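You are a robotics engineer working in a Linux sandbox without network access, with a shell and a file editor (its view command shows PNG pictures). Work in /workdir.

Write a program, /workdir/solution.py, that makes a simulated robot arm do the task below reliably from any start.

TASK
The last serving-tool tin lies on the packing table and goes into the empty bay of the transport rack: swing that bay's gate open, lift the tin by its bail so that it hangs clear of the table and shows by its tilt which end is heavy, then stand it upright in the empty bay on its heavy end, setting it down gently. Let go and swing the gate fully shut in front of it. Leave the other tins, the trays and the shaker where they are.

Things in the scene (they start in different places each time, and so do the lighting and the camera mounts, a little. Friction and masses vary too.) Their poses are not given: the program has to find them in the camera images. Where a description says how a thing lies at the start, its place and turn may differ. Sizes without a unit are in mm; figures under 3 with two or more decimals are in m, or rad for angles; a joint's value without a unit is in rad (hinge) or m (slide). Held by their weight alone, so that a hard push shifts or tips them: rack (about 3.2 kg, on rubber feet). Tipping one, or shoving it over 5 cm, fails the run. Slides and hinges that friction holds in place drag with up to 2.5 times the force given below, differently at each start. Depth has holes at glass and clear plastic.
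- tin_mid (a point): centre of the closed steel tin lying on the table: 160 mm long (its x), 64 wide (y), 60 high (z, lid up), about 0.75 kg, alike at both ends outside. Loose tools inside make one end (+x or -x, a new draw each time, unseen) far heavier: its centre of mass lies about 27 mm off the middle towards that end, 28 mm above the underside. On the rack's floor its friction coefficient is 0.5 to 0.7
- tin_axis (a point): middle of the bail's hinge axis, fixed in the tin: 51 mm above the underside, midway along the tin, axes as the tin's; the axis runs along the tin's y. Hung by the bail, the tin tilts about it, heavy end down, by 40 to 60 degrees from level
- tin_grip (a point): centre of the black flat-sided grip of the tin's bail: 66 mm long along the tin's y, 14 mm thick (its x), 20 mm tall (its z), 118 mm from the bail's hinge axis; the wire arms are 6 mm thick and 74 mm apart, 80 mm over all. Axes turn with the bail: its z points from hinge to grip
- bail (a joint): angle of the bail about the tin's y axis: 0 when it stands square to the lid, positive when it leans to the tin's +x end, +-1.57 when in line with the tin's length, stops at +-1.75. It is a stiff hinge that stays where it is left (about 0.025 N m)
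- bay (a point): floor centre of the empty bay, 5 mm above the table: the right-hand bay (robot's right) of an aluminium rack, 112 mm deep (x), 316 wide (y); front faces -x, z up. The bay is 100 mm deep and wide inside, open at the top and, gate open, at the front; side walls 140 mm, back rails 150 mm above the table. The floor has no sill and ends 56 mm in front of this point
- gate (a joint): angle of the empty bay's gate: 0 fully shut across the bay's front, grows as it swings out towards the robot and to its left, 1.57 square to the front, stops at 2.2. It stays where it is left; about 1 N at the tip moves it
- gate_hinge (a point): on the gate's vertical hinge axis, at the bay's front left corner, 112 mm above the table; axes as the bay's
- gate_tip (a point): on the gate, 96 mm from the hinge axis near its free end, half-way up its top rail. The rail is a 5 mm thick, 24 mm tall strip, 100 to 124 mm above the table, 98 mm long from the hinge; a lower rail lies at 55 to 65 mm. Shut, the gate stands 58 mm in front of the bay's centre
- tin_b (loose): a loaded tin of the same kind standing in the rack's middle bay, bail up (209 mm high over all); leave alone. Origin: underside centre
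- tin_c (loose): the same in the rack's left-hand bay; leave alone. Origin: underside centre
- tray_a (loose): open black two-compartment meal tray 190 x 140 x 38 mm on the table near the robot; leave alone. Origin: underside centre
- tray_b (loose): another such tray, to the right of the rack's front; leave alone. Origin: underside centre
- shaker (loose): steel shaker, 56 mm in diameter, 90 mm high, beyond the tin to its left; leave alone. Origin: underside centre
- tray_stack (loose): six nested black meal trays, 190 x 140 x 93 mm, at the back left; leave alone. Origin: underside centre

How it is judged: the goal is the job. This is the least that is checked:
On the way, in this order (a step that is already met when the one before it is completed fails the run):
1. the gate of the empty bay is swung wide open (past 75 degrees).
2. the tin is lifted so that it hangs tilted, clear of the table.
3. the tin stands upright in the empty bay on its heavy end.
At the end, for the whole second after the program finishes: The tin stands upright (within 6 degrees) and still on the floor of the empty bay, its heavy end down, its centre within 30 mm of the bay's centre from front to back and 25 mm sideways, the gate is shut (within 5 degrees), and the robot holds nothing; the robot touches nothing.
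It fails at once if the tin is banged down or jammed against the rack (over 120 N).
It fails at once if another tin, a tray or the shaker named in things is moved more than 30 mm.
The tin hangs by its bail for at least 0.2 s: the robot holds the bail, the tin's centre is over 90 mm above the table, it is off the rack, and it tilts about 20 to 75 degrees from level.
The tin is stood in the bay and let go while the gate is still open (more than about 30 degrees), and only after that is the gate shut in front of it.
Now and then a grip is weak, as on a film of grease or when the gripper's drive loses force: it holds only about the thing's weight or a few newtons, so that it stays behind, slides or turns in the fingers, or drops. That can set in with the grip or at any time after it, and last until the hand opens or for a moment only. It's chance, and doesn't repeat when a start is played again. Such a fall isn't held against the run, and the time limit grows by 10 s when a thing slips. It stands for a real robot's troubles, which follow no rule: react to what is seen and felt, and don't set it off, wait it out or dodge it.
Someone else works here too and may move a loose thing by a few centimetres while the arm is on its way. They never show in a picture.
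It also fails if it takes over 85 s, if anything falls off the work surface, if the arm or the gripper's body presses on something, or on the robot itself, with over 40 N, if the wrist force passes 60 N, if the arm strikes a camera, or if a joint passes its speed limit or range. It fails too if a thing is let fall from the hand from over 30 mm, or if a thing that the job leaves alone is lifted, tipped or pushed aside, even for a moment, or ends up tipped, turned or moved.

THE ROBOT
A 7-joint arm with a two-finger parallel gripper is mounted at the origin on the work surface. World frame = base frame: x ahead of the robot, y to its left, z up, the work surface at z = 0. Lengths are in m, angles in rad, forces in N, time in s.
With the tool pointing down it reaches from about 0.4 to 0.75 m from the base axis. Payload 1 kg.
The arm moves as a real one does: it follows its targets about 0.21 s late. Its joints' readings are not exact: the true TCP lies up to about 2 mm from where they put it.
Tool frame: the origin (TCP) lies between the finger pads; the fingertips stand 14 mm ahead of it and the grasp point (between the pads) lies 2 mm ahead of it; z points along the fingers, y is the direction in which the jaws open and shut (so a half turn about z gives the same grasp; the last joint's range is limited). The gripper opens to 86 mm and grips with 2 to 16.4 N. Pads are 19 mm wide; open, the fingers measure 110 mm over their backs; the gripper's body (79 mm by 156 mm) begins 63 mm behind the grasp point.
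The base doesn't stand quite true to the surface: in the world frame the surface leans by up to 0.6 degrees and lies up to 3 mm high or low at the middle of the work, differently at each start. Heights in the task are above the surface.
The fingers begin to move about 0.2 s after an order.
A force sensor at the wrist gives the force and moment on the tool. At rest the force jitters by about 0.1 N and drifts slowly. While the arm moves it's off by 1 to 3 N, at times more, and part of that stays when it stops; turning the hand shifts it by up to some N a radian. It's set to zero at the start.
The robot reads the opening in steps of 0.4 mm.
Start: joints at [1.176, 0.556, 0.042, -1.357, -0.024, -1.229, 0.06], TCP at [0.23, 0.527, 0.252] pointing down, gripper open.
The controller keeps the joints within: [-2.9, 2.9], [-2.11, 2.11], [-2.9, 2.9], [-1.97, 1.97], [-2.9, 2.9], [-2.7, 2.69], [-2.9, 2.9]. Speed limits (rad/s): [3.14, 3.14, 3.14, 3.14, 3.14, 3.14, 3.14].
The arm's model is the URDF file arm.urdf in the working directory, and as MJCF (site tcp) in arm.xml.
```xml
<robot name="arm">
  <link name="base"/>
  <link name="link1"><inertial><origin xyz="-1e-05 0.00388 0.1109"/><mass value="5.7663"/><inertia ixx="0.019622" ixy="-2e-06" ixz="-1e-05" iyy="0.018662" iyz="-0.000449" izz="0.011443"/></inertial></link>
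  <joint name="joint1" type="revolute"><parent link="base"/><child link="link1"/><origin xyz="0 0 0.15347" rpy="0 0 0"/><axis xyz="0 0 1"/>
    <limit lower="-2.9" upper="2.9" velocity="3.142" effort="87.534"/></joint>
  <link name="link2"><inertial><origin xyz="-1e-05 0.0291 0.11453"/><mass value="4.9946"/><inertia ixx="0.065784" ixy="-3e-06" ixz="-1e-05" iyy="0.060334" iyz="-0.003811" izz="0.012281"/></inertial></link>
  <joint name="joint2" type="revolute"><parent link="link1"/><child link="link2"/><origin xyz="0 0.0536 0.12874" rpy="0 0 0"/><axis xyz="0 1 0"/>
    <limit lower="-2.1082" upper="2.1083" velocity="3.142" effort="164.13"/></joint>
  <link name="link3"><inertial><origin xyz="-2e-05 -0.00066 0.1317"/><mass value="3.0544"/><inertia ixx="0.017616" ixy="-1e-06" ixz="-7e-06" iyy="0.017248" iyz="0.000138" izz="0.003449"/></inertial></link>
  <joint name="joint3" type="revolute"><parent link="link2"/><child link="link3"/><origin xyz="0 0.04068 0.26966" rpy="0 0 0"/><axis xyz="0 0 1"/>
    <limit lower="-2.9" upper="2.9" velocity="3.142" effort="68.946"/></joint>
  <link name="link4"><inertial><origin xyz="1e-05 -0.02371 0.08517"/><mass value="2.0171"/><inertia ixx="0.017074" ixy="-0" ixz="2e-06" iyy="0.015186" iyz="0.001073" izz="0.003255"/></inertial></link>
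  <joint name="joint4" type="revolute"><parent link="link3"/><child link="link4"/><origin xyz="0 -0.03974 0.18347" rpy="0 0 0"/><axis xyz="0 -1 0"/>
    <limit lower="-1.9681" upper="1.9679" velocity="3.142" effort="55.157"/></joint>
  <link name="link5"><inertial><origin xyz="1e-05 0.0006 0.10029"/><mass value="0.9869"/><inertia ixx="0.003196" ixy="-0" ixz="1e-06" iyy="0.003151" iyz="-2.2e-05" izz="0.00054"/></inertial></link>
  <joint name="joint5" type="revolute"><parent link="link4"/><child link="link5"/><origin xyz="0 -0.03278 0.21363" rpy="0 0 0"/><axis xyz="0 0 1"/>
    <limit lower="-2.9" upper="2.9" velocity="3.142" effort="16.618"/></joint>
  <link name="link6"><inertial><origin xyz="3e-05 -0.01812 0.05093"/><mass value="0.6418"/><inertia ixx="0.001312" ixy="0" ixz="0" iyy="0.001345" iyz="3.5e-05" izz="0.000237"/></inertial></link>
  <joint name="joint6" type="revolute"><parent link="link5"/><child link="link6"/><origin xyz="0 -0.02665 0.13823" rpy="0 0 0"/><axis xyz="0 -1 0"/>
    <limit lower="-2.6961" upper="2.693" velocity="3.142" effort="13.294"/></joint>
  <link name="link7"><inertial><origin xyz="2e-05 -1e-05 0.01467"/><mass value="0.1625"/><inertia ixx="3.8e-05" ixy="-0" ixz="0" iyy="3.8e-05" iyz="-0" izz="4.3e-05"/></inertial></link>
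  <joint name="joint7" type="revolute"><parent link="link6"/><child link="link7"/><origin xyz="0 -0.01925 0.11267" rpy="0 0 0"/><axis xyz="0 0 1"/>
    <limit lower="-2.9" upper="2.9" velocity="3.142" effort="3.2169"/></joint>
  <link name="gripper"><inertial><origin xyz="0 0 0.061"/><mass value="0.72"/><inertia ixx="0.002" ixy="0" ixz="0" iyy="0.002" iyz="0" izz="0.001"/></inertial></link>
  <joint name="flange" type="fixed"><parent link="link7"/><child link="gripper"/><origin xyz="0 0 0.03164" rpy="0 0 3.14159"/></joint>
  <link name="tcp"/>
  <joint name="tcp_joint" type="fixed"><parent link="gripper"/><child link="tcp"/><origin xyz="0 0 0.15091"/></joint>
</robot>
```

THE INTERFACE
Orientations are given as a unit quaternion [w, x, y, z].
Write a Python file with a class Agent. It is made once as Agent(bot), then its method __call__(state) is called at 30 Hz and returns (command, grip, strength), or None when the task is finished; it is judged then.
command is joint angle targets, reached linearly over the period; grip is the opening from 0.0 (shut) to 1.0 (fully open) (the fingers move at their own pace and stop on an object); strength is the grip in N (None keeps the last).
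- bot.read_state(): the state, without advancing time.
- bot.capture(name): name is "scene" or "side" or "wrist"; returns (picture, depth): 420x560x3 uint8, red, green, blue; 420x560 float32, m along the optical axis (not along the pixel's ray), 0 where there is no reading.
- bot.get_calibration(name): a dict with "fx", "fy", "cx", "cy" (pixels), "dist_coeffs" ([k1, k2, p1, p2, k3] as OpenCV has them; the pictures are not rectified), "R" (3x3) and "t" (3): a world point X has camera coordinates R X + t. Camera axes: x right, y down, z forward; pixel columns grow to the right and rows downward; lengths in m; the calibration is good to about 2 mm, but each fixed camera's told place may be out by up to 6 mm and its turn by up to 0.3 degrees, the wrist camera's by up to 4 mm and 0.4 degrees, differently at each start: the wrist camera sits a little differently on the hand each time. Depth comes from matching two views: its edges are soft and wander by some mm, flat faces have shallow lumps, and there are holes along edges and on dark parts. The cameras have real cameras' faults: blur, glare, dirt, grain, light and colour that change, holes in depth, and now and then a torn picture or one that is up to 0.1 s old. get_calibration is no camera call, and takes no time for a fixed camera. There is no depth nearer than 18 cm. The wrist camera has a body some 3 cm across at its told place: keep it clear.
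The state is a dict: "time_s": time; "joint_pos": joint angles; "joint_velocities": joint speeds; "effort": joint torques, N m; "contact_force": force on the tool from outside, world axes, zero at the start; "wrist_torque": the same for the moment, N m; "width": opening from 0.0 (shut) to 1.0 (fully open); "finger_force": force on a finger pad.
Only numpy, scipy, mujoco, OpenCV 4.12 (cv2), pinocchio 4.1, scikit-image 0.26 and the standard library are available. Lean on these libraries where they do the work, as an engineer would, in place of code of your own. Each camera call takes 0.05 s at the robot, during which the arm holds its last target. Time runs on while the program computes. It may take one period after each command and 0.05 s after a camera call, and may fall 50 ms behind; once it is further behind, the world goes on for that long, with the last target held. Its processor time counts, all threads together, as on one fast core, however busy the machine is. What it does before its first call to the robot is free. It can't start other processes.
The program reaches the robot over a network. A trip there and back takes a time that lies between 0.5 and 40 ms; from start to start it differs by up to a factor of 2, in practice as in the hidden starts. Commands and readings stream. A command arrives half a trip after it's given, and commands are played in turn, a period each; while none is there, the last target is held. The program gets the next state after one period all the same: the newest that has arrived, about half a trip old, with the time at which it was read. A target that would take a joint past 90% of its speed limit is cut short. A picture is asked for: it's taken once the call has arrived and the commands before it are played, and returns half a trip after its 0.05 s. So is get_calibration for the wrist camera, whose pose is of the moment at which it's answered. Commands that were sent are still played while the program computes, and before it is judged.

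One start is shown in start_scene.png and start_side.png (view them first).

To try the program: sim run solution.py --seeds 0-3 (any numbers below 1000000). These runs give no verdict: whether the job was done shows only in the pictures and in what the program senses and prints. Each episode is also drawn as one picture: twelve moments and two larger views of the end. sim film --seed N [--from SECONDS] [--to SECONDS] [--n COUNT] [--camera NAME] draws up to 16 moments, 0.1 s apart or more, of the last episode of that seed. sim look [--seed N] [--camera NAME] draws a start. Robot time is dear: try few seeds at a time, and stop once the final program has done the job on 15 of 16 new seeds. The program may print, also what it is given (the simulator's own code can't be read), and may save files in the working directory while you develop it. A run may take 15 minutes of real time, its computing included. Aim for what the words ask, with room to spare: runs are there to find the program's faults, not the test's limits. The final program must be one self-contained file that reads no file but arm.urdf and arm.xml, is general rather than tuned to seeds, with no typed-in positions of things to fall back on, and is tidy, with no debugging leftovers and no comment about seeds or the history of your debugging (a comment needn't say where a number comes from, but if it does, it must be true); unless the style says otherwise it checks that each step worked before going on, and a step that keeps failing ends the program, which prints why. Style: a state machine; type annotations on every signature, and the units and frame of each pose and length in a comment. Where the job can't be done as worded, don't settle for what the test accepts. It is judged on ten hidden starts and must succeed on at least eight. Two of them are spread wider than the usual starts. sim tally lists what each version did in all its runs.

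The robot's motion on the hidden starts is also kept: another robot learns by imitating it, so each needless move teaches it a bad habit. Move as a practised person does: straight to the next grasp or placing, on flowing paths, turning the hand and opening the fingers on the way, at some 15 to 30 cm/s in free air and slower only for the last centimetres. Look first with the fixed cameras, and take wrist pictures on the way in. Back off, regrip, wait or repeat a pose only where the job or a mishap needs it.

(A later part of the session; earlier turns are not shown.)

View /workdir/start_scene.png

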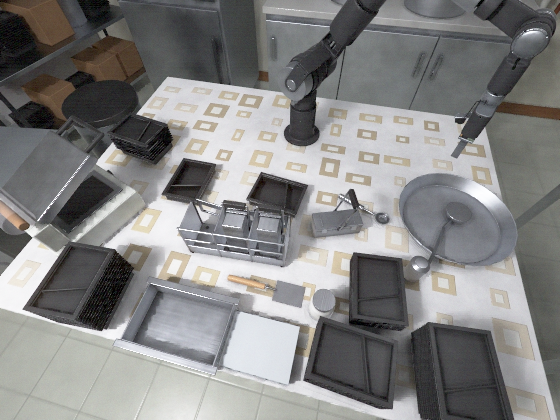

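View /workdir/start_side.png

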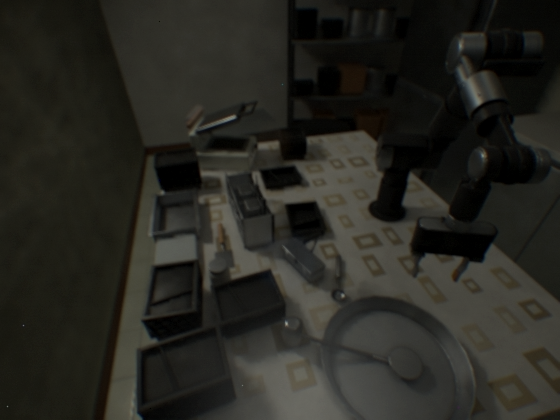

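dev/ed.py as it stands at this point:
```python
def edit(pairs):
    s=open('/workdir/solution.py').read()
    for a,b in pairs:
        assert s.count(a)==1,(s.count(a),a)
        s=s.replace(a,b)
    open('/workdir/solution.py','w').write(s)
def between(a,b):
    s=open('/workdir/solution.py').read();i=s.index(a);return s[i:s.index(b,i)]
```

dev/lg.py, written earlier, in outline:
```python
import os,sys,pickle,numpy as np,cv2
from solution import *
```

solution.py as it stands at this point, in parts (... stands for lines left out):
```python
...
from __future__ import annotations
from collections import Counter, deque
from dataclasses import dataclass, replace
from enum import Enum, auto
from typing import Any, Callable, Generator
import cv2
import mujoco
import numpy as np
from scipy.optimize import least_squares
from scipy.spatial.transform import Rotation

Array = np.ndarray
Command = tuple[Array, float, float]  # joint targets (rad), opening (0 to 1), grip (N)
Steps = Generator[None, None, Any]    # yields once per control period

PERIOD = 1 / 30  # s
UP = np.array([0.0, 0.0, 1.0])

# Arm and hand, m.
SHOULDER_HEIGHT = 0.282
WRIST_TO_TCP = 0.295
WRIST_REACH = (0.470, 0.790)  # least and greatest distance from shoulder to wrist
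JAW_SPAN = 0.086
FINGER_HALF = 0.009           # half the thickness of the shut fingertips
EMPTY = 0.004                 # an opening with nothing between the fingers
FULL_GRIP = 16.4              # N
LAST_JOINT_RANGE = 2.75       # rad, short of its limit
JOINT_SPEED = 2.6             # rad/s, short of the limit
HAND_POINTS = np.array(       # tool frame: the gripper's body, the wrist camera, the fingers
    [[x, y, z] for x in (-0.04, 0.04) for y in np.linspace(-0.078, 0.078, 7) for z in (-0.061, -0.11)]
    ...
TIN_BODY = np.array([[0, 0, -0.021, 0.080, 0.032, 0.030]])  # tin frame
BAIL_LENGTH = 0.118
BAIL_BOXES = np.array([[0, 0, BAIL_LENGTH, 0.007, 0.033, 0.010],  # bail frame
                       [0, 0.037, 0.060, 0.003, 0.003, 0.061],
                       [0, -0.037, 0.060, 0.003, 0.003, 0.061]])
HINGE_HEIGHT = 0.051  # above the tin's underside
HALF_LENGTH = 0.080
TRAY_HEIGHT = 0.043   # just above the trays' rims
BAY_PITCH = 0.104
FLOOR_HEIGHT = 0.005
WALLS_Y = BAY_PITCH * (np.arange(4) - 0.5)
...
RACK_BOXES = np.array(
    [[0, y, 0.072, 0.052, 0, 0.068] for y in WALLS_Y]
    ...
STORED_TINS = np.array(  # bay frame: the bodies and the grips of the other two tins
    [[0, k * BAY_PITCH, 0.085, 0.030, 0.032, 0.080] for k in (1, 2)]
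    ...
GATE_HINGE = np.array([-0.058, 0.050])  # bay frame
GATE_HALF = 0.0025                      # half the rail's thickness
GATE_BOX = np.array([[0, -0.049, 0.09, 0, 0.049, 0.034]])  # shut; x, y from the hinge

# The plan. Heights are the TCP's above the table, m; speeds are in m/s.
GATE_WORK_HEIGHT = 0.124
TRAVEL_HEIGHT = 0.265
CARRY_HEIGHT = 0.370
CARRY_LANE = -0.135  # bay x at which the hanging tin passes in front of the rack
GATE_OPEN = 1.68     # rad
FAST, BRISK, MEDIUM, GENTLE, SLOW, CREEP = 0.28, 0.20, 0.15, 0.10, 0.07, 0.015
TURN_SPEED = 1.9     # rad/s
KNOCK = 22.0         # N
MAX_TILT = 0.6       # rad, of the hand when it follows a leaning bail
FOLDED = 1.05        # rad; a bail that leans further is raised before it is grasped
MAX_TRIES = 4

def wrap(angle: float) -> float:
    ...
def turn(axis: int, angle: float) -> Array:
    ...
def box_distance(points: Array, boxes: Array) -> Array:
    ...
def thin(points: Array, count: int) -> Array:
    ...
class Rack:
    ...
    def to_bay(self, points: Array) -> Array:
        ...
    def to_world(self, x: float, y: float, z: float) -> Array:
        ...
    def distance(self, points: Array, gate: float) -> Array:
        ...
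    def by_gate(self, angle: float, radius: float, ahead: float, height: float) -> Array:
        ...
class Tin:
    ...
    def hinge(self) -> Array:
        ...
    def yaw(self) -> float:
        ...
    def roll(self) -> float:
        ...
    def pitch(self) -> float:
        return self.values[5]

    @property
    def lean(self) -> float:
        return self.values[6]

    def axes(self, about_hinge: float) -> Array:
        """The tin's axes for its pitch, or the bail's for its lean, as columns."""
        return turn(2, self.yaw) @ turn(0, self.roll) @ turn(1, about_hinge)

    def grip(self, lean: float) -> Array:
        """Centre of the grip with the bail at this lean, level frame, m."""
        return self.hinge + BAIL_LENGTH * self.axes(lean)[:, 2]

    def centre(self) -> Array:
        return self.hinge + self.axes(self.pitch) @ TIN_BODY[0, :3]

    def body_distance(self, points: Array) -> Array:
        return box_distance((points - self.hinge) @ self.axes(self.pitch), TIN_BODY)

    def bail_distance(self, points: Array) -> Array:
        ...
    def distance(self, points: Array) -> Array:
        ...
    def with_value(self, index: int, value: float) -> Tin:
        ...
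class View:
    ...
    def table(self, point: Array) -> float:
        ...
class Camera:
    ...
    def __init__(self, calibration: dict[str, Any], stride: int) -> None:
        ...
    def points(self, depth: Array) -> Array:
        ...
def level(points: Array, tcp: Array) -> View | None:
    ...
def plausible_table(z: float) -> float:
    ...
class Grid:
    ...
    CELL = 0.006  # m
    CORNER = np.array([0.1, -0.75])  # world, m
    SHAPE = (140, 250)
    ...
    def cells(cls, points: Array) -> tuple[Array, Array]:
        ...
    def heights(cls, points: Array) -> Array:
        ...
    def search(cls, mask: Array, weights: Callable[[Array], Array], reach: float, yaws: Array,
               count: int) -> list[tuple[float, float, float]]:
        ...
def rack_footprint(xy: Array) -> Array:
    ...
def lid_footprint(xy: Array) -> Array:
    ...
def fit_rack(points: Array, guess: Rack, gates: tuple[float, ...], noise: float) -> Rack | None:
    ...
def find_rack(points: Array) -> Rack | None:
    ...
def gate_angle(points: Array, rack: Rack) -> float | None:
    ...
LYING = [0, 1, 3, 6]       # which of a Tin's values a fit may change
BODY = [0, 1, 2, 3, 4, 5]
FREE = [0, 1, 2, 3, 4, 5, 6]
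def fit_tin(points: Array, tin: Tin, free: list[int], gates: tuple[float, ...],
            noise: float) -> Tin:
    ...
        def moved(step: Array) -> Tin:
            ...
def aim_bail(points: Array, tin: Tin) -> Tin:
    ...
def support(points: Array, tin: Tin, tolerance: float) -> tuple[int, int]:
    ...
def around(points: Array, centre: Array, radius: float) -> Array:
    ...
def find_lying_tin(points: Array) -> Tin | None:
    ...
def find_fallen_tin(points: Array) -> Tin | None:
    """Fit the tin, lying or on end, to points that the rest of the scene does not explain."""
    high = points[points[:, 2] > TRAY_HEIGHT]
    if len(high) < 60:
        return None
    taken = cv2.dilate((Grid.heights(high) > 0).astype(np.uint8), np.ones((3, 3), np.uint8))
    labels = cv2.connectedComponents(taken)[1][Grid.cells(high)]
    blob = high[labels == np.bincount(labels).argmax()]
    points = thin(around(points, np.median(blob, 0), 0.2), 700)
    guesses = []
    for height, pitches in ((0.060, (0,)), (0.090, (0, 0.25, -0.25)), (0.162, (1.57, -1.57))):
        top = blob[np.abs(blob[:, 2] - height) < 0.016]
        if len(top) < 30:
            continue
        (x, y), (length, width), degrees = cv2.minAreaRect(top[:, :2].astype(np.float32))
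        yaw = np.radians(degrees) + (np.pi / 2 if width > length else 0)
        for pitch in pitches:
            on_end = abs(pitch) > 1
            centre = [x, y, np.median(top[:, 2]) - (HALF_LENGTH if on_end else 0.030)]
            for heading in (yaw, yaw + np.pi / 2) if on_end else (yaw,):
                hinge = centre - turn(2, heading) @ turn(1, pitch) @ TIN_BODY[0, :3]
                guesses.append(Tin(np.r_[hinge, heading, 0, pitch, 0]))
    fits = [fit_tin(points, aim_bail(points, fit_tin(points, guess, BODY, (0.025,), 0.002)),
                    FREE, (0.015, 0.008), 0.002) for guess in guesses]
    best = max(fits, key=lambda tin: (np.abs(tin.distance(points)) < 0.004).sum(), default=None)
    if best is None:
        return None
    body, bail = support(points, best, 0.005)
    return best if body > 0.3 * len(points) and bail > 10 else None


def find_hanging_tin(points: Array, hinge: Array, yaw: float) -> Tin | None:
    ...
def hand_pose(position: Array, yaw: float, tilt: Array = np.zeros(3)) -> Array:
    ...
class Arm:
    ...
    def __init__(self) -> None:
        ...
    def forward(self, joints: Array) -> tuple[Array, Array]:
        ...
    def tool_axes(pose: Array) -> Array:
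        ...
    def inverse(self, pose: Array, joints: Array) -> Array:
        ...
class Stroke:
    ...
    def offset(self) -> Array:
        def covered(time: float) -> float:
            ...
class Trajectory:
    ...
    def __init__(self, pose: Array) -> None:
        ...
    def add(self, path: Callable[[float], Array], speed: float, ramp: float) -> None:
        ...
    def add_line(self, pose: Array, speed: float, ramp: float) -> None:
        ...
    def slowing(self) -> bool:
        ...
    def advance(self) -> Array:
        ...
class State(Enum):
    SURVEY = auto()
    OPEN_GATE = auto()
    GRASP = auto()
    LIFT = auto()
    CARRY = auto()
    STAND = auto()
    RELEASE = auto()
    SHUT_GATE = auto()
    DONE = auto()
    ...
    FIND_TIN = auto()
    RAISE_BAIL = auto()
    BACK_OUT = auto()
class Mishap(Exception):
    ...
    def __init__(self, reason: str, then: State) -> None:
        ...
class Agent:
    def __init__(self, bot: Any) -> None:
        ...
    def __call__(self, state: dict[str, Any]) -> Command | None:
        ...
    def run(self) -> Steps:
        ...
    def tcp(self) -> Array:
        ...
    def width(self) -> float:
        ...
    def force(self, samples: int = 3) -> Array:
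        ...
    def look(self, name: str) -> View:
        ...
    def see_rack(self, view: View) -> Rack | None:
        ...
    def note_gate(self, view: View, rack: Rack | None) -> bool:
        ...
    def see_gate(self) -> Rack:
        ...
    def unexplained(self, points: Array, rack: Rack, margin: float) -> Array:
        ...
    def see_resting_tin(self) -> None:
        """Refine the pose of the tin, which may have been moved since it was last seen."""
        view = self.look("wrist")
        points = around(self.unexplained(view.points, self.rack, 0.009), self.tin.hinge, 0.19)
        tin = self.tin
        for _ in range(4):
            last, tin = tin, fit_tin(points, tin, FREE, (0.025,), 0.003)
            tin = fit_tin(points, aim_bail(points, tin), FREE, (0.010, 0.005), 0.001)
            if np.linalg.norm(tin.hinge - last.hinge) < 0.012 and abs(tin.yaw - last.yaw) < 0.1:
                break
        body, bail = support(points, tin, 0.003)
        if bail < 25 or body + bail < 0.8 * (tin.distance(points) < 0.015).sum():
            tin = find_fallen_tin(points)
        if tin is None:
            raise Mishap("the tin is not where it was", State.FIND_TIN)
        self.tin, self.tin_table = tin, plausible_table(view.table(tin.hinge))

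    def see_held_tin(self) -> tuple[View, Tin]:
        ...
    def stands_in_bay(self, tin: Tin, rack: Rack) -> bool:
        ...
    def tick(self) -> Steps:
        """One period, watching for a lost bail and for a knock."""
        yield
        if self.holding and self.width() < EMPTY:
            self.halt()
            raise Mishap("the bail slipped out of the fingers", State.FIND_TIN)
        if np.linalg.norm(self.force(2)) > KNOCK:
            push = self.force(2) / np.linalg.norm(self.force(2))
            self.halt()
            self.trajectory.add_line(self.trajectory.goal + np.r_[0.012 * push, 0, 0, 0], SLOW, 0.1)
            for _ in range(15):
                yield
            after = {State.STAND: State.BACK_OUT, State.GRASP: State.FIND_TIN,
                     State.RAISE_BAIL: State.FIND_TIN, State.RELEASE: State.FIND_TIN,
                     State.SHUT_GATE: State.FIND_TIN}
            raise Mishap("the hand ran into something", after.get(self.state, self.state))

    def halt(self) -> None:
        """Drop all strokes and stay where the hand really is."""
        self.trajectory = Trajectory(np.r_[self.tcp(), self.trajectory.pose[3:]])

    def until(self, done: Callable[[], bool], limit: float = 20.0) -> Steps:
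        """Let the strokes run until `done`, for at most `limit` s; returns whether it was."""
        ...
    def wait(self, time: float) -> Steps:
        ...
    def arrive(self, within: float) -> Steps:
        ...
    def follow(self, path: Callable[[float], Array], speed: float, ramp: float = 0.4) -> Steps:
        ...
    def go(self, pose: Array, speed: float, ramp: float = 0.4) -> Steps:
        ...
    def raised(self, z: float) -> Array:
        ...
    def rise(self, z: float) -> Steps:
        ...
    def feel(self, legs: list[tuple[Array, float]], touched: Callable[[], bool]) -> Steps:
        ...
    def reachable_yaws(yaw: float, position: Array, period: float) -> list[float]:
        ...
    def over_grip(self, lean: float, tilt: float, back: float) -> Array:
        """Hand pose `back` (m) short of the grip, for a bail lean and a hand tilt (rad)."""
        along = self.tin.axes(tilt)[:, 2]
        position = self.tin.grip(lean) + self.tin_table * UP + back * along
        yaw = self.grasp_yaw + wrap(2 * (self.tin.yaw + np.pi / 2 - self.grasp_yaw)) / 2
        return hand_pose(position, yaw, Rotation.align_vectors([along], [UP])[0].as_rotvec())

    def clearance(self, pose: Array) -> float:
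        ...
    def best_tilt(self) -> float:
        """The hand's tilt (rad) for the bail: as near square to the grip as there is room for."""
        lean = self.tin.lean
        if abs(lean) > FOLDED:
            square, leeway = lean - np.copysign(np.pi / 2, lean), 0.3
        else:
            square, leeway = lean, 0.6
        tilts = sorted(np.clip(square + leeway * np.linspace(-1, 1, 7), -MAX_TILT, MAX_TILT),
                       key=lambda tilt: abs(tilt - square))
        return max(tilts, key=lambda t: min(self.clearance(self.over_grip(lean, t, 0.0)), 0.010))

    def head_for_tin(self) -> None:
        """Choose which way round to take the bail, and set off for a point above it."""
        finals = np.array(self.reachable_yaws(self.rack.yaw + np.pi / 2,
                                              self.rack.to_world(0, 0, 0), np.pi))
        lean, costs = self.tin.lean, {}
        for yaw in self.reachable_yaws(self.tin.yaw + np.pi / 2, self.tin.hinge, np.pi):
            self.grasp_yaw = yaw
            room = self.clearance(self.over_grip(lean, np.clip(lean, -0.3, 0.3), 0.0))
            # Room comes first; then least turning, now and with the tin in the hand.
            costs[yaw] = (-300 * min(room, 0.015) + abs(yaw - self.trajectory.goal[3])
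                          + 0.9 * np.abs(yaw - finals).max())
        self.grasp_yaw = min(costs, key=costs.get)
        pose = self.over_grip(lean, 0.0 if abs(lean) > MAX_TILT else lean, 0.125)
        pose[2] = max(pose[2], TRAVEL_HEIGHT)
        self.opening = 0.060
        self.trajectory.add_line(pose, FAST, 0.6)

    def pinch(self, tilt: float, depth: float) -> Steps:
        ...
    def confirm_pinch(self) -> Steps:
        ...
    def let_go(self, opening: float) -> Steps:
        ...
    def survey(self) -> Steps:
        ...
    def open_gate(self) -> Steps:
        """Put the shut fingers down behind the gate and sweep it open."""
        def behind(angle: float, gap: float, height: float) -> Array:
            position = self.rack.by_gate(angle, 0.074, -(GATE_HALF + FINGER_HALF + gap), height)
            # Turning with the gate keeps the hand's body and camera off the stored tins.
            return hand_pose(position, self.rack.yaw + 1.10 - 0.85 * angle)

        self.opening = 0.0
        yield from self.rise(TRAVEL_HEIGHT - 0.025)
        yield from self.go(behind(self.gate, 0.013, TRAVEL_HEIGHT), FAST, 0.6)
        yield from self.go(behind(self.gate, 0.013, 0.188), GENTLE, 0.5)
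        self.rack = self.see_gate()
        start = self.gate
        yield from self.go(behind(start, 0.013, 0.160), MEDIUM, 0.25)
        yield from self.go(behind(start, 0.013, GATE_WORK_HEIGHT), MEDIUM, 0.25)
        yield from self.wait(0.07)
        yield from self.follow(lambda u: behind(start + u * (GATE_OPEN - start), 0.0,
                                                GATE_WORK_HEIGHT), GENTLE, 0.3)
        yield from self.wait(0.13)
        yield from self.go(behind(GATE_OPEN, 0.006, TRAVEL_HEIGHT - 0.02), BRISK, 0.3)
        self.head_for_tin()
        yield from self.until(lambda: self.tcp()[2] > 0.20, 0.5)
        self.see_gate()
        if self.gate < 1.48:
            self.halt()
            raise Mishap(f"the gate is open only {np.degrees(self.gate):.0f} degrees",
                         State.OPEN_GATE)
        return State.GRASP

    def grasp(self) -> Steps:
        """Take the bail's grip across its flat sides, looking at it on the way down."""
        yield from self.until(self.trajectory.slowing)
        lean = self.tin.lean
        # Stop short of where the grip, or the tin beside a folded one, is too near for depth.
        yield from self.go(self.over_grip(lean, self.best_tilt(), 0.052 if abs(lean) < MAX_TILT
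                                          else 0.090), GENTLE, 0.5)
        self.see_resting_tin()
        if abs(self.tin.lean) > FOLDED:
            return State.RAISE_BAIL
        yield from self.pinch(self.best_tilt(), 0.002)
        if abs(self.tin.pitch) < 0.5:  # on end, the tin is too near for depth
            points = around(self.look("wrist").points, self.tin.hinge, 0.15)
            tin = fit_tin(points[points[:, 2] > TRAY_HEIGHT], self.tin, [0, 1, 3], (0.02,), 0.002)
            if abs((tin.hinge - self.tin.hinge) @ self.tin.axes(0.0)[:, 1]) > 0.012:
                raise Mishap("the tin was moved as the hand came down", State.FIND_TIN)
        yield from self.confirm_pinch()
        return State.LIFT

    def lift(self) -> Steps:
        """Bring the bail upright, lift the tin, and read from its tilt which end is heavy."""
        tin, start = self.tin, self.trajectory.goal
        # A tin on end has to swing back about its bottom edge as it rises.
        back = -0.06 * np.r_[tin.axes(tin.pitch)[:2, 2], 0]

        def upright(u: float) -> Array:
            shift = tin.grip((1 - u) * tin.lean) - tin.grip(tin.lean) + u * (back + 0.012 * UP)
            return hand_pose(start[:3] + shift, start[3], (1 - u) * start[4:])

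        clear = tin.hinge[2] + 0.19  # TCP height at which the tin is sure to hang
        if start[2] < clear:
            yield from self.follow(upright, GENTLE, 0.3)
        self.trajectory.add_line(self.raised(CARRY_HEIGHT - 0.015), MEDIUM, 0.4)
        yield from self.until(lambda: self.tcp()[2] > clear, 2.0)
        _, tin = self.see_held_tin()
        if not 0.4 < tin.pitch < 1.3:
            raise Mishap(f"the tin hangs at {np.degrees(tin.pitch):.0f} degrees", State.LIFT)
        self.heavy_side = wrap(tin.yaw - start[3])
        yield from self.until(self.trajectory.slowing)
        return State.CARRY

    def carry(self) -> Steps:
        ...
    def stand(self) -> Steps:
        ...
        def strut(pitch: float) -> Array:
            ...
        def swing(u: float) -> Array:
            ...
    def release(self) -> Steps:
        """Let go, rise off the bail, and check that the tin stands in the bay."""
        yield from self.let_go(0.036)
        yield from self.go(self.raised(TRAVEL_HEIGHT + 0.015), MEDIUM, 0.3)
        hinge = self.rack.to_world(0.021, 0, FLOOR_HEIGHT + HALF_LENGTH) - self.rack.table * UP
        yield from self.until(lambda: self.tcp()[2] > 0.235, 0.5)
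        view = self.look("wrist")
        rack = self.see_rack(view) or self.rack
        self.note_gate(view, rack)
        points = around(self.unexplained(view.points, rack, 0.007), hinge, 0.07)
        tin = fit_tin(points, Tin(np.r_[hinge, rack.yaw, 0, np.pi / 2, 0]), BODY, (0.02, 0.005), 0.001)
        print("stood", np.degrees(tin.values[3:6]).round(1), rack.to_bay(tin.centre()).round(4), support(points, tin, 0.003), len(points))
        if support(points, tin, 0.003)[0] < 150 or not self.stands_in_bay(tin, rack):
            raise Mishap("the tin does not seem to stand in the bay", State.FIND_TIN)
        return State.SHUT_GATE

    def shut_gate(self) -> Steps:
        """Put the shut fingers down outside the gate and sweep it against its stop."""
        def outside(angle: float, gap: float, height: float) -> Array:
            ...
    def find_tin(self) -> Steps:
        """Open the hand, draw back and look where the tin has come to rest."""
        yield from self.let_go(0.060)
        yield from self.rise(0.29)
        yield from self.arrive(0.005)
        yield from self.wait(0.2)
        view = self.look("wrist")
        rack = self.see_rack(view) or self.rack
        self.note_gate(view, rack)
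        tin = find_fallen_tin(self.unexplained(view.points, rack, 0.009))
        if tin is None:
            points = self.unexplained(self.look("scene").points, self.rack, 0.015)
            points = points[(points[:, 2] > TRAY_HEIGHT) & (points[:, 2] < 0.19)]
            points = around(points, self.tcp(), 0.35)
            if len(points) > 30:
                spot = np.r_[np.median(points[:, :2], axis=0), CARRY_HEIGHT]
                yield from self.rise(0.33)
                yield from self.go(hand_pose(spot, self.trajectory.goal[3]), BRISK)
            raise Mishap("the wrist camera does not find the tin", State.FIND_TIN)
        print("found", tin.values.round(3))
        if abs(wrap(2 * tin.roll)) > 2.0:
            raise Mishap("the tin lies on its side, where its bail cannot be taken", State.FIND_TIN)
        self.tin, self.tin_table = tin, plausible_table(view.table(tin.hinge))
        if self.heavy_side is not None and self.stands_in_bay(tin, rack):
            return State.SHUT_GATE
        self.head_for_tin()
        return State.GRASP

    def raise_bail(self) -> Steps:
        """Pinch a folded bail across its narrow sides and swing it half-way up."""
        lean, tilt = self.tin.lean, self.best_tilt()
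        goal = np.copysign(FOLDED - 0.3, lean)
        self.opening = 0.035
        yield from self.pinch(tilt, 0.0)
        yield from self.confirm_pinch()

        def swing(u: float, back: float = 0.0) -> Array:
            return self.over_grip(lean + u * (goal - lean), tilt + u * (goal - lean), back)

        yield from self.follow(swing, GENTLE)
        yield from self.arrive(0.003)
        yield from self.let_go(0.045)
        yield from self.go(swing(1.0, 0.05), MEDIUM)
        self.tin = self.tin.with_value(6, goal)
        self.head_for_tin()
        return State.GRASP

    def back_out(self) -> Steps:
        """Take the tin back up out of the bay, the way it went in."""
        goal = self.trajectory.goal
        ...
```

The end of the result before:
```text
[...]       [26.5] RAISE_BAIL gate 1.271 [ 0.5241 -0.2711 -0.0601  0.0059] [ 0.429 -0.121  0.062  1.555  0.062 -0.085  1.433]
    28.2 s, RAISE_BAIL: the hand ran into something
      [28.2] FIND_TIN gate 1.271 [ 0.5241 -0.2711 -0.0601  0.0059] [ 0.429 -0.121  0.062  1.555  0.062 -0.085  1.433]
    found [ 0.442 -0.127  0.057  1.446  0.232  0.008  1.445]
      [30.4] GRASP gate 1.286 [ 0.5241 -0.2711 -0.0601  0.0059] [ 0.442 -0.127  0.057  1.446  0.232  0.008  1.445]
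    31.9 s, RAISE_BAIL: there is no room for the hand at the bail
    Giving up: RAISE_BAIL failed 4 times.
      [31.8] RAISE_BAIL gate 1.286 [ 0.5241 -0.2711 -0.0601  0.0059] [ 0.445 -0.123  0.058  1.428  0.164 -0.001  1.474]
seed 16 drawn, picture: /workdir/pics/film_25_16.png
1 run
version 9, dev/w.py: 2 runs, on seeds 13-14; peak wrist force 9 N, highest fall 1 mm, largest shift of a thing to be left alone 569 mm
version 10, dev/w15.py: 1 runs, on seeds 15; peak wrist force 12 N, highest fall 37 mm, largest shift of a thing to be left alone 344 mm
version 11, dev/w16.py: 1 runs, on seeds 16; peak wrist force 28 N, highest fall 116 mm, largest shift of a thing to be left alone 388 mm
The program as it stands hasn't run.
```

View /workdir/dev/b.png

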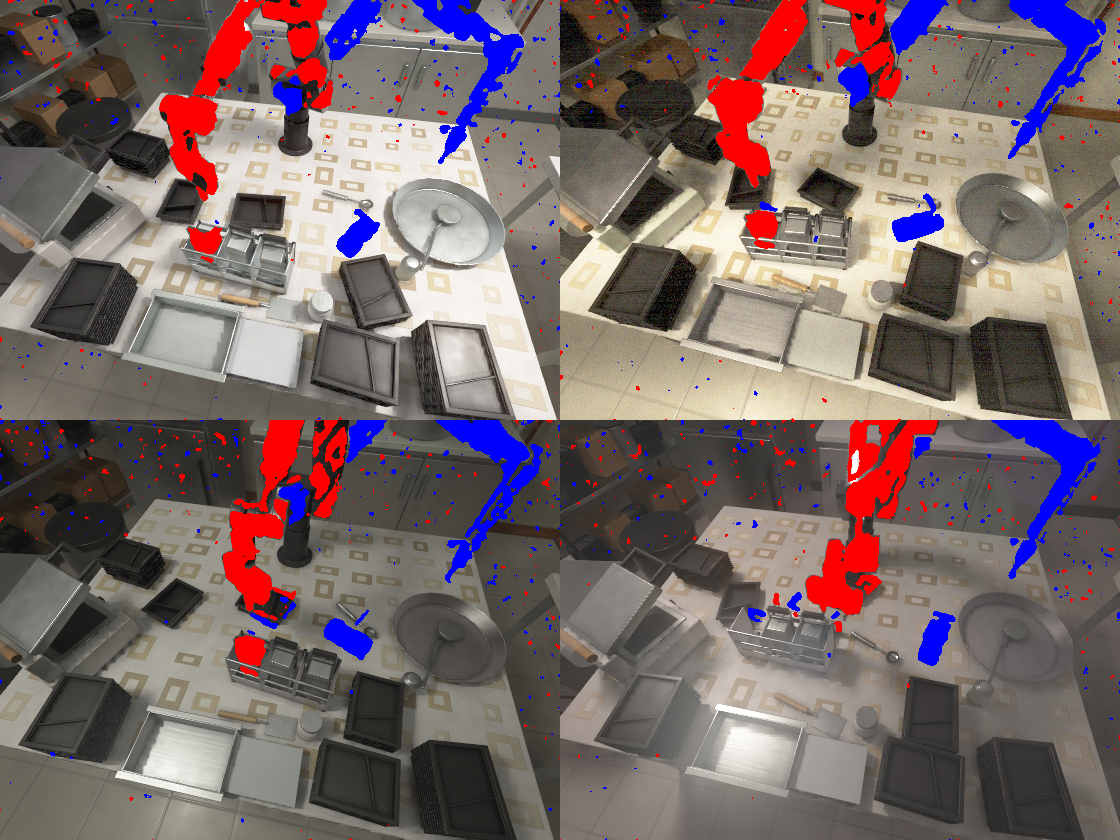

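```bash
cd /workdir; sed -i "s/\[:12\]/[int(os.environ.get('K',0)):][:12]/" dev/lg.py; K=4 python dev/lg.py 24; python dev/lg.py 24 20.8 23 4;  python dev/lg.py 24 27 28.4 3
```

View /workdir/dev/a.png

```text
20.82 RAISE [460.2  15.  188. ] [462.6  10.6 217.1] F [-1.5  0.2  0.3] M [ 0.05  0.01 -0.04] w59.9 f0.0
21.05 RAISE [458.5  14.9 169.8] [460.4  14.8 194.9] F [-1.3  0.7 -0.3] M [ 0.13  0.   -0.05] w59.9 f0.0
21.18 RAISE [454.7  10.3 145.3] [461.3  14.6 186.9] F [-2.   2.   1.2] M [ 0.07 -0.01 -0.04] w58.8 f0.0
21.32 RAISE [451.    4.7 124.9] [459.2  14.9 168.6] F [-1.5 -0.4  0.4] M [ 0.13 -0.02 -0.06] w39.9 f0.0
21.45 RAISE [448.7   0.9 109.8] [455.6  11.4 146.5] F [-2.3 -0.2 -1.2] M [ 0.08 -0.02 -0.04] w35.2 f0.0
21.58 RAISE [447.5  -1.3  96.7] [452.    7.7 127. ] F [-1.9  1.9 -0.8] M [ 0.12 -0.01 -0.04] w34.8 f0.0
21.72 RAISE [446.4  -3.2  85.5] [449.8   3.8 111.4] F [-0.8  0.9  1.1] M [ 0.12 -0.01 -0.03] w34.8 f0.0
21.85 RAISE [446.1  -3.6  82.8] [448.3   1.   97.8] F [-0.9  2.3  0.3] M [ 0.12 -0.02 -0.03] w34.8 f0.0
21.98 RAISE [446.1  -3.6  82.8] [446.5  -2.   87.7] F [-2.1  0.1 -0.6] M [ 0.1   0.   -0.04] w34.8 f0.0
22.12 RAISE [446.1  -3.6  82.8] [446.3  -4.1  84.4] F [-1.   0.6 -0.1] M [ 0.11  0.   -0.05] w34.8 f0.0
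22.25 RAISE [446.1  -3.6  82.8] [446.2  -5.6  83.8] F [-1.1  0.7  0.7] M [ 0.1   0.01 -0.04] w30.1 f0.0
22.38 RAISE [446.1  -3.6  82.8] [446.5  -4.3  83.3] F [-1.5  0.6 -0. ] M [ 0.15 -0.03 -0.05] w7.6 f0.1
22.52 RAISE [446.1  -3.6  82.8] [446.2  -4.2  82.9] F [-1.2  0.4  0.1] M [ 0.12 -0.06 -0.03] w0.4 f0.1
22.65 RAISE [446.1  -3.6  82.8] [446.3  -4.   82.7] F [-1.1  0.4  0.3] M [ 0.09 -0.07 -0.04] w0.4 f0.2
22.78 RAISE [446.1  -3.6  82.8] [446.2  -4.   82.4] F [-0.6  0.6  0.6] M [ 0.07 -0.09 -0.03] w0.4 f0.2
22.92 RAISE [446.1  -3.6  82.8] [446.1  -3.8  82.2] F [-0.6  0.3  0.7] M [ 0.07 -0.09 -0.03] w0.4 f0.2
27.02 RAISE [433.3   1.8 118.3] [432.9   7.9 160.6] F [-1.8  0.7 -0. ] M [ 0.11  0.01 -0.04] w36.3 f0.0
27.12 RAISE [432.9   0.2 108.2] [433.3   6.3 143.7] F [-0.8  1.5  0.8] M [ 0.1   0.02 -0.04] w35.2 f0.0
27.22 RAISE [432.3  -1.5  98.3] [433.7   4.6 128.8] F [-1.6 -0.2 -0.2] M [ 0.1   0.   -0.03] w34.8 f0.0
27.32 RAISE [431.7  -2.9  89.2] [433.7   4.5 116.6] F [-2.   1.9 -0.4] M [ 0.14  0.02 -0.05] w34.8 f0.0
27.42 RAISE [431.4  -3.7  84.8] [433.3   1.5 106.2] F [-1.8  0.7  0.4] M [ 0.09  0.01 -0.05] w34.8 f0.0
27.52 RAISE [431.4  -3.7  84.4] [433.7  -0.5  97.1] F [-0.4  4.6  4.6] M [ 0.46  0.06 -0.09] w34.8 f2.0
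27.62 RAISE [431.4  -3.7  84.4] [434.   -3.9  91.2] F [-0.3  4.6 15.7] M [ 0.03  0.24 -0.12] w34.8 f7.8
27.72 RAISE [434.4  -5.   90.8] [434.4  -5.   90.6] F [-2.1  6.1 25.4] M [-0.22  0.71 -0.2 ] w34.8 f12.5
27.82 RAISE [434.   -3.6  96.2] [434.9  -5.5  90.4] F [-2.2  6.3 27.2] M [-0.27  0.8  -0.22] w34.8 f13.5
27.92 RAISE [433.5  -2.3 101.9] [435.1  -7.9  90.8] F [-2.1  1.5 26.7] M [-1.06  0.69 -0.08] w30.1 f12.9
28.02 RAISE [433.5  -2.2 102.2] [434.6 -12.3  92.5] F [-1.5 -3.1 10.2] M [-1.01  0.16  0.03] w16.0 f14.4
28.12 RAISE [433.5  -2.2 102.2] [433.8  -6.5  94.9] F [-0.9  1.7 -0.6] M [ 0.14 -0.02 -0.04] w3.3 f0.1
28.22 FIND_ [433.5  -2.2 102.2] [432.1  -7.2  97.5] F [-1.5 -0.8 -0.2] M [ 0.05  0.03 -0.04] w0.4 f0.0
28.32 FIND_ [433.5  -2.2 102.2] [433.1  -4.1  99.5] F [-1.   1.8  1. ] M [ 0.15 -0.02 -0.04] w0.4 f0.0
```

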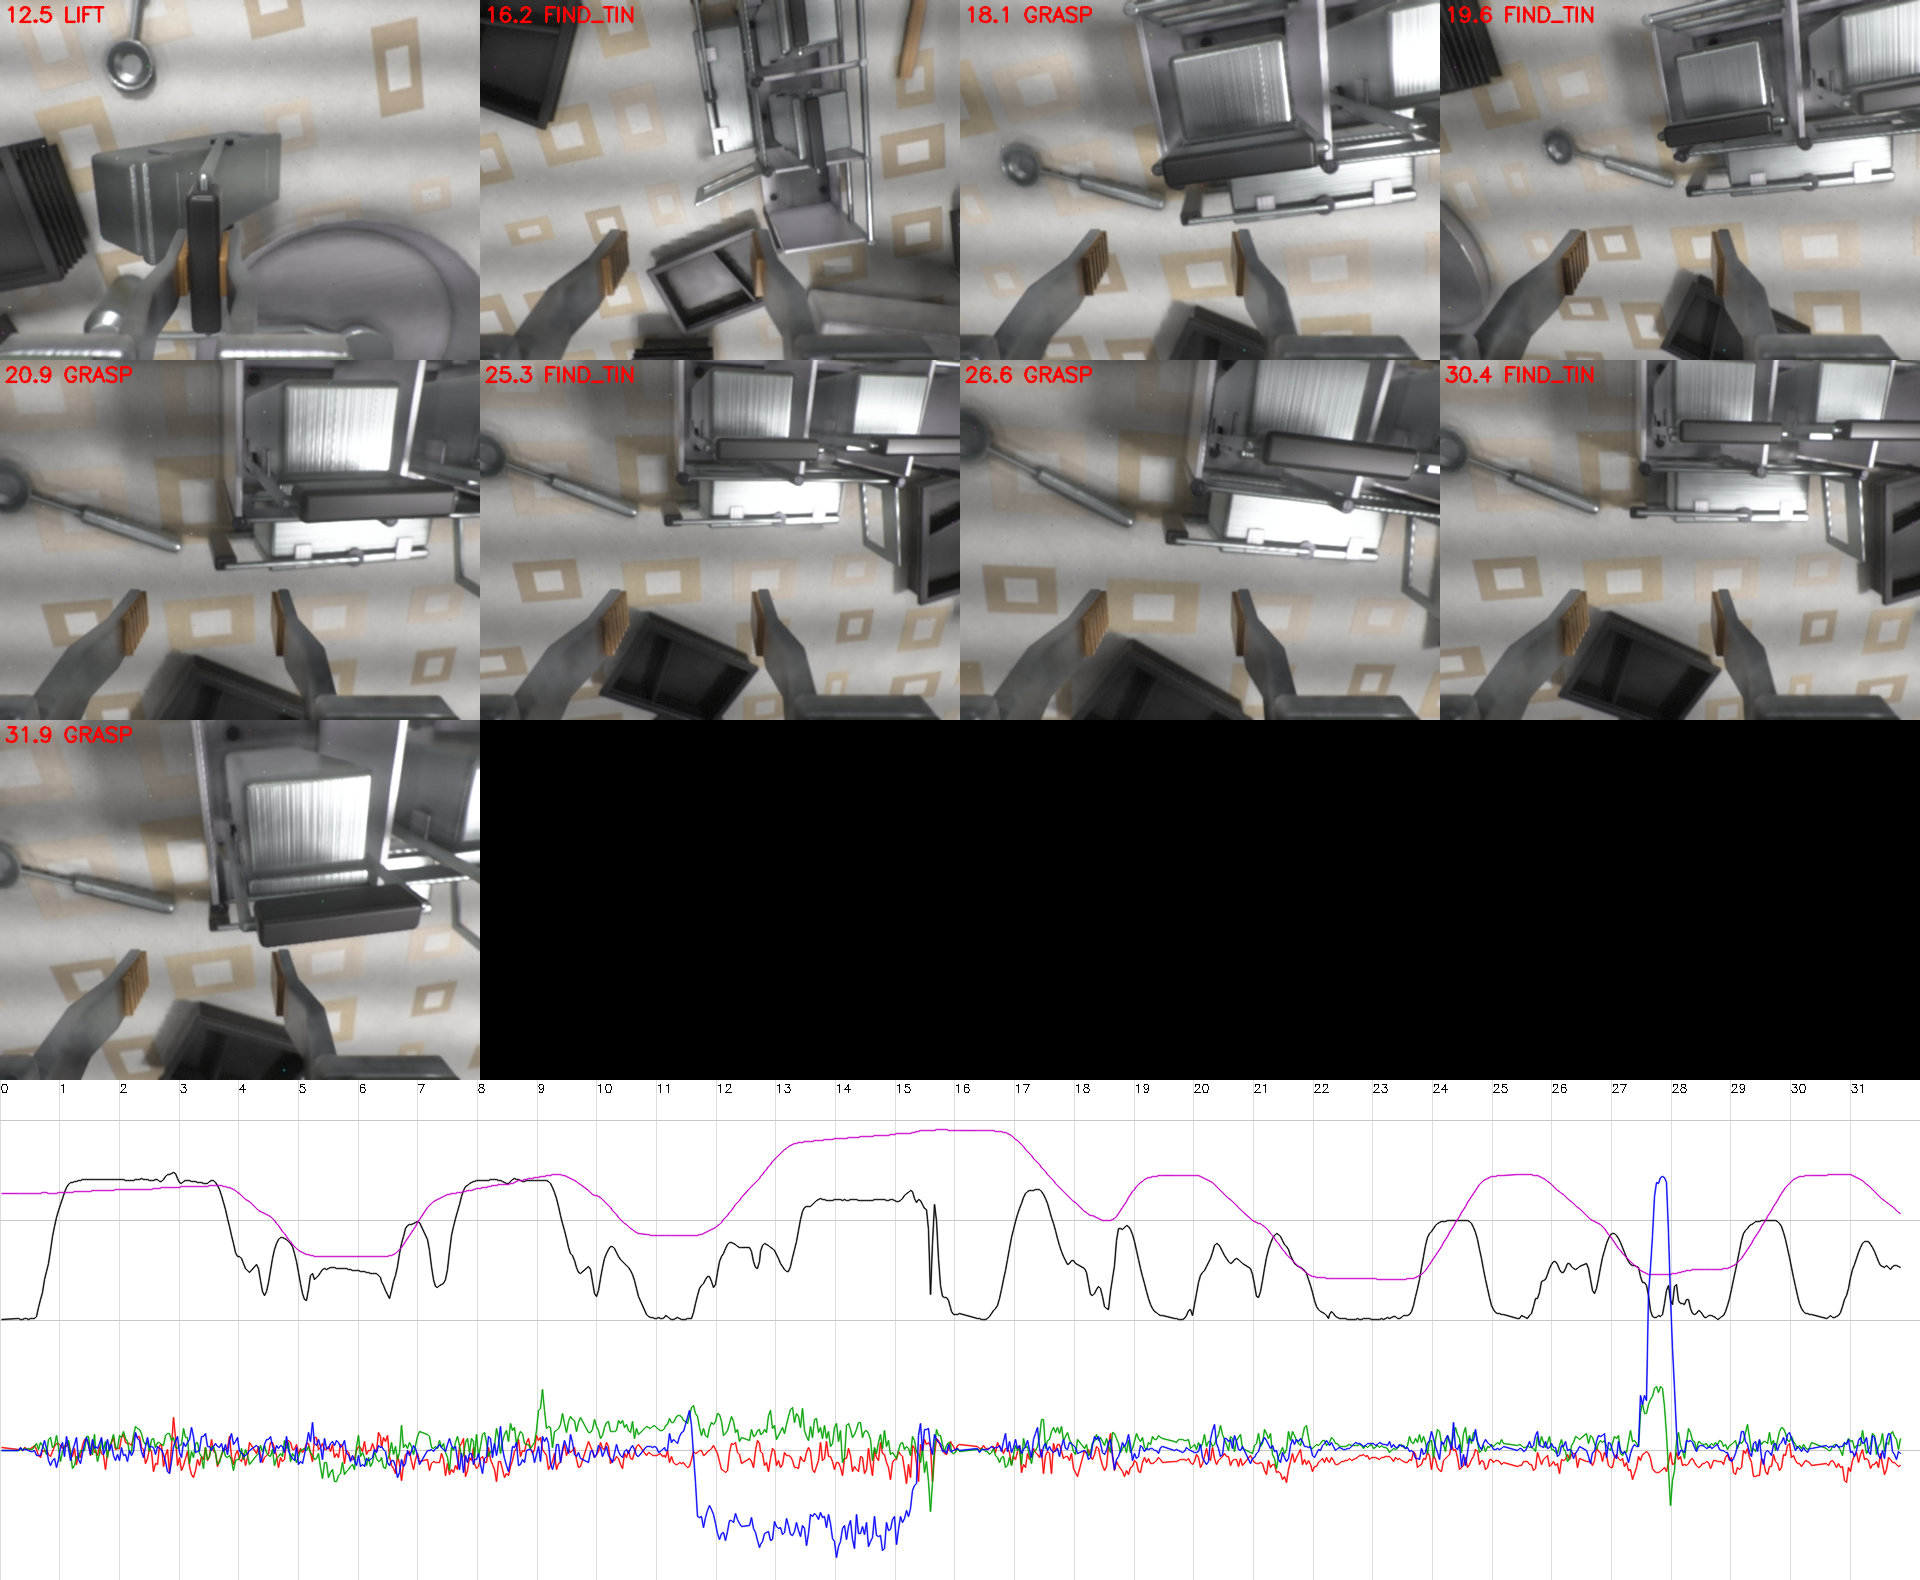

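```bash
cd /workdir/dev; python - <<'E'
from ed import *
edit([
(between("    guesses = []\n","    fits = [fit_tin"),'''    flat = [(0, 0, 0), (0, QUARTER, 0), (0, -QUARTER, 0)]  # extra yaw, roll and pitch, rad
    propped = flat + [(0, 0, 0.3), (0, 0, -0.3)]
    on_end = [(k * QUARTER, 0, QUARTER) for k in range(4)]
    guesses = []
    for height, to_centre, turns in ((0.062, 0.031, flat), (0.092, 0.031, propped),
                                     (0.162, HALF_LENGTH, on_end)):
        top = blob[np.abs(blob[:, 2] - height) < 0.016]
        if len(top) < 0.15 * len(blob):
            continue
        (x, y), (length, width), degrees = cv2.minAreaRect(top[:, :2].astype(np.float32))
        yaw = np.radians(degrees) + (QUARTER if width > length else 0)
        for extra, roll, pitch in turns:
            at_origin = Tin(np.array([0, 0, 0, yaw + extra, roll, pitch, 0]))
            hinge = [x, y, np.median(top[:, 2]) - to_centre] - at_origin.centre()
            guesses.append(Tin(np.r_[hinge, at_origin.values[3:]]))
'''),
('"""Fit the tin, lying or on end, to points','"""Fit the tin, however it rests, to points'),
("UP = np.array","QUARTER = np.pi / 2\nUP = np.array"),
('''    def axes(self, about_hinge''','''    @property
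    def on_side(self) -> bool:
        """Whether the hinge axis is nearer upright than level."""
        return abs(np.sin(self.roll)) > 0.7

    @property
    def folded(self) -> bool:
        return abs(self.lean) > FOLDED and not self.on_side

    def axes(self, about_hinge'''),
(between("        along = self.tin.axes(tilt)[:, 2]\n","        return hand_pose(position, yaw, Rotation"),'''        tin = self.tin
        along = tin.axes(tilt)[:, 2]
        if tin.on_side:  # the grip stands upright, and the hand tilts away from the hinge
            outward = tin.axes(lean)[:, 2] * [1, 1, 0]
            along = np.cos(tilt) * UP + np.sin(tilt) * outward / np.linalg.norm(outward)
        position = tin.grip(lean) + self.tin_table * UP + back * along
        yaw = self.grasp_yaw + wrap(2 * (tin.jaw_yaw() - self.grasp_yaw)) / 2
'''),
('''    def centre(self)''','''    def jaw_yaw(self) -> float:
        """A hand yaw (world, rad) at which the jaws shut across the grip's flat sides."""
        across = self.axes(self.lean if self.on_side else 0.0)[:, 0]
        return np.arctan2(across[1], across[0]) + QUARTER

    def centre(self)'''),
('''        if abs(lean) > FOLDED:
            square''','''        if self.tin.on_side:
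            square, leeway = 0.3, 0.3
        elif self.tin.folded:
            square'''),
("self.reachable_yaws(self.tin.yaw + np.pi / 2, self.tin.hinge","self.reachable_yaws(self.tin.jaw_yaw(), self.tin.hinge"),
("self.over_grip(lean, np.clip(lean, -0.3, 0.3), 0.0))","self.over_grip(lean, self.best_tilt(), 0.0))"),
("self.over_grip(lean, 0.0 if abs(lean) > MAX_TILT else lean, 0.125)","self.over_grip(lean, self.best_tilt(), 0.125)"),
(between("        lean = self.tin.lean\n        # Stop short","        self.see_resting_tin()"),'''        # Look from just outside the wrist camera's blind range.
        back = 0.052 if self.tin.axes(self.tin.lean)[2, 2] > 0.85 else 0.105
        yield from self.go(self.over_grip(self.tin.lean, self.best_tilt(), back), GENTLE, 0.5)
'''),
("        if abs(self.tin.lean) > FOLDED:\n            return","        if self.tin.folded:\n            return"),
("if abs(self.tin.pitch) < 0.5:  # on end","if self.tin.hinge[2] < 0.07:  # on end"),
(between("        back = -0.06 * np.r_","        clear = tin"),'''        axes, bail = tin.axes(tin.pitch), tin.axes(tin.lean)[:, 2]
        back = -0.06 * abs(axes[2, 0]) * axes[:, 2] * [1, 1, 0]

        def upright(u: float) -> Array:
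            swung = (1 - u) * bail + u * UP
            shift = BAIL_LENGTH * (swung / np.linalg.norm(swung) - bail) + u * (back + 0.012 * UP)
            return hand_pose(start[:3] + shift, start[3], (1 - u) * start[4:])

'''),
(between("        if abs(wrap(2 * tin.roll))","        self.tin, self.tin_table = tin, plausible_table(view.table(tin.hinge))\n        if self.heavy"),""),
('''            return State.SHUT_GATE
        self.head_for_tin()''','''            return State.SHUT_GATE
        if self.gate < GATE_WIDE:
            return State.OPEN_GATE
        self.head_for_tin()'''),
('''        if self.gate < 1.48:
            self.halt()''','''        if self.gate < GATE_WIDE:
            self.brake()'''),
("GATE_OPEN = 1.68     # rad\n","GATE_OPEN = 1.68     # rad, aimed for\nGATE_WIDE = 1.48     # rad, the least that lets the tin pass\n"),
('''< EMPTY:
            self.halt()''','''< EMPTY:
            self.brake()'''),
('''    def halt(self)''','''    def brake(self) -> None:
        """Drop all strokes and let the hand run out to the pose last commanded."""
        self.trajectory = Trajectory(self.trajectory.pose)

    def halt(self)'''),
])
s=open('/workdir/solution.py').read()
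s=s.replace("np.pi / 2","QUARTER").replace("QUARTER = QUARTER","QUARTER = np.pi / 2  # rad")
open('/workdir/solution.py','w').write(s)
E
cd ..; cat > dev/t11.py <<'E'
from lg import *
import time
for i in map(int,sys.argv[1:]):
    cal,log,pics=load(i)
    a=Agent.__new__(Agent);a.arm=Arm();a.fixtures=np.zeros(Grid.SHAPE,np.float32);a.tin_table=0
    it=iter(pics);a.look=lambda n:(lambda p:View(p['pts'],p['plane'],p['tcp']))(next(it))
    next(a.survey())
    for p in [p for p in pics if p['state']=='FIND_TIN' and p['name']=='wrist']:
        a.rack=Rack(*p['rack']);v=View(p['pts'],p['plane'],p['tcp']);r=a.see_rack(v) or a.rack;a.gate=p['gate'];a.note_gate(v,r)
        t=time.process_time();P=a.unexplained(p['pts'],r,.009);a.tin=find_fallen_tin(P);t=time.process_time()-t
        if a.tin is None: print(i,None);continue
        a.trajectory=Trajectory(p['pose']);a.head_for_tin();tl=a.best_tilt()
        print(i,a.tin.values.round(3),a.tin.on_side,a.tin.grip(a.tin.lean).round(3),support(P,a.tin,.004),round(t,2),round(a.grasp_yaw,2),round(tl,2),round(a.clearance(a.over_grip(a.tin.lean,tl,0)),3))
E
OMP_NUM_THREADS=1 python dev/t11.py 18 19 20 23 24
```

```text
18 [0.418 0.217 0.051 2.552 0.005 0.002 0.008] False [0.417 0.218 0.169] (2278, 397) 0.08 -2.16 0.01 0.154
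19 [ 0.464  0.195  0.051  2.101 -0.001  0.001  1.217] False [0.408 0.29  0.092] (1330, 272) 0.1 0.53 -0.35 0.068
20 [0.473 0.012 0.083 4.473 0.012 1.599 0.617] False [ 0.456 -0.054  0.18 ] (744, 279) 0.08 -0.24 0.6 0.042
23 [ 0.43  -0.016  0.076  2.979 -0.003 -0.38   0.659] False [ 0.359 -0.005  0.17 ] (1283, 428) 0.23 -1.73 0.6 0.081
24 [ 0.421 -0.118  0.04   0.465 -1.471 -1.053  0.537] True [ 0.429 -0.001  0.05 ] (821, 151) 0.2 1.5 0.6 0.004
24 [ 0.417 -0.113  0.04   0.351 -1.481 -1.187  0.429] True [0.426 0.004 0.05 ] (793, 163) 0.2 -1.65 0.6 0.008
24 [ 0.416 -0.118  0.039  0.346 -1.485 -1.188  0.413] True [ 0.424 -0.001  0.048] (603, 137) 0.23 1.51 0.6 0.005
24 [ 0.415 -0.125  0.039  1.499 -1.388 -0.031  1.532] True [ 0.419 -0.007  0.04 ] (523, 139) 0.09 -1.6 0.4 0.004
```

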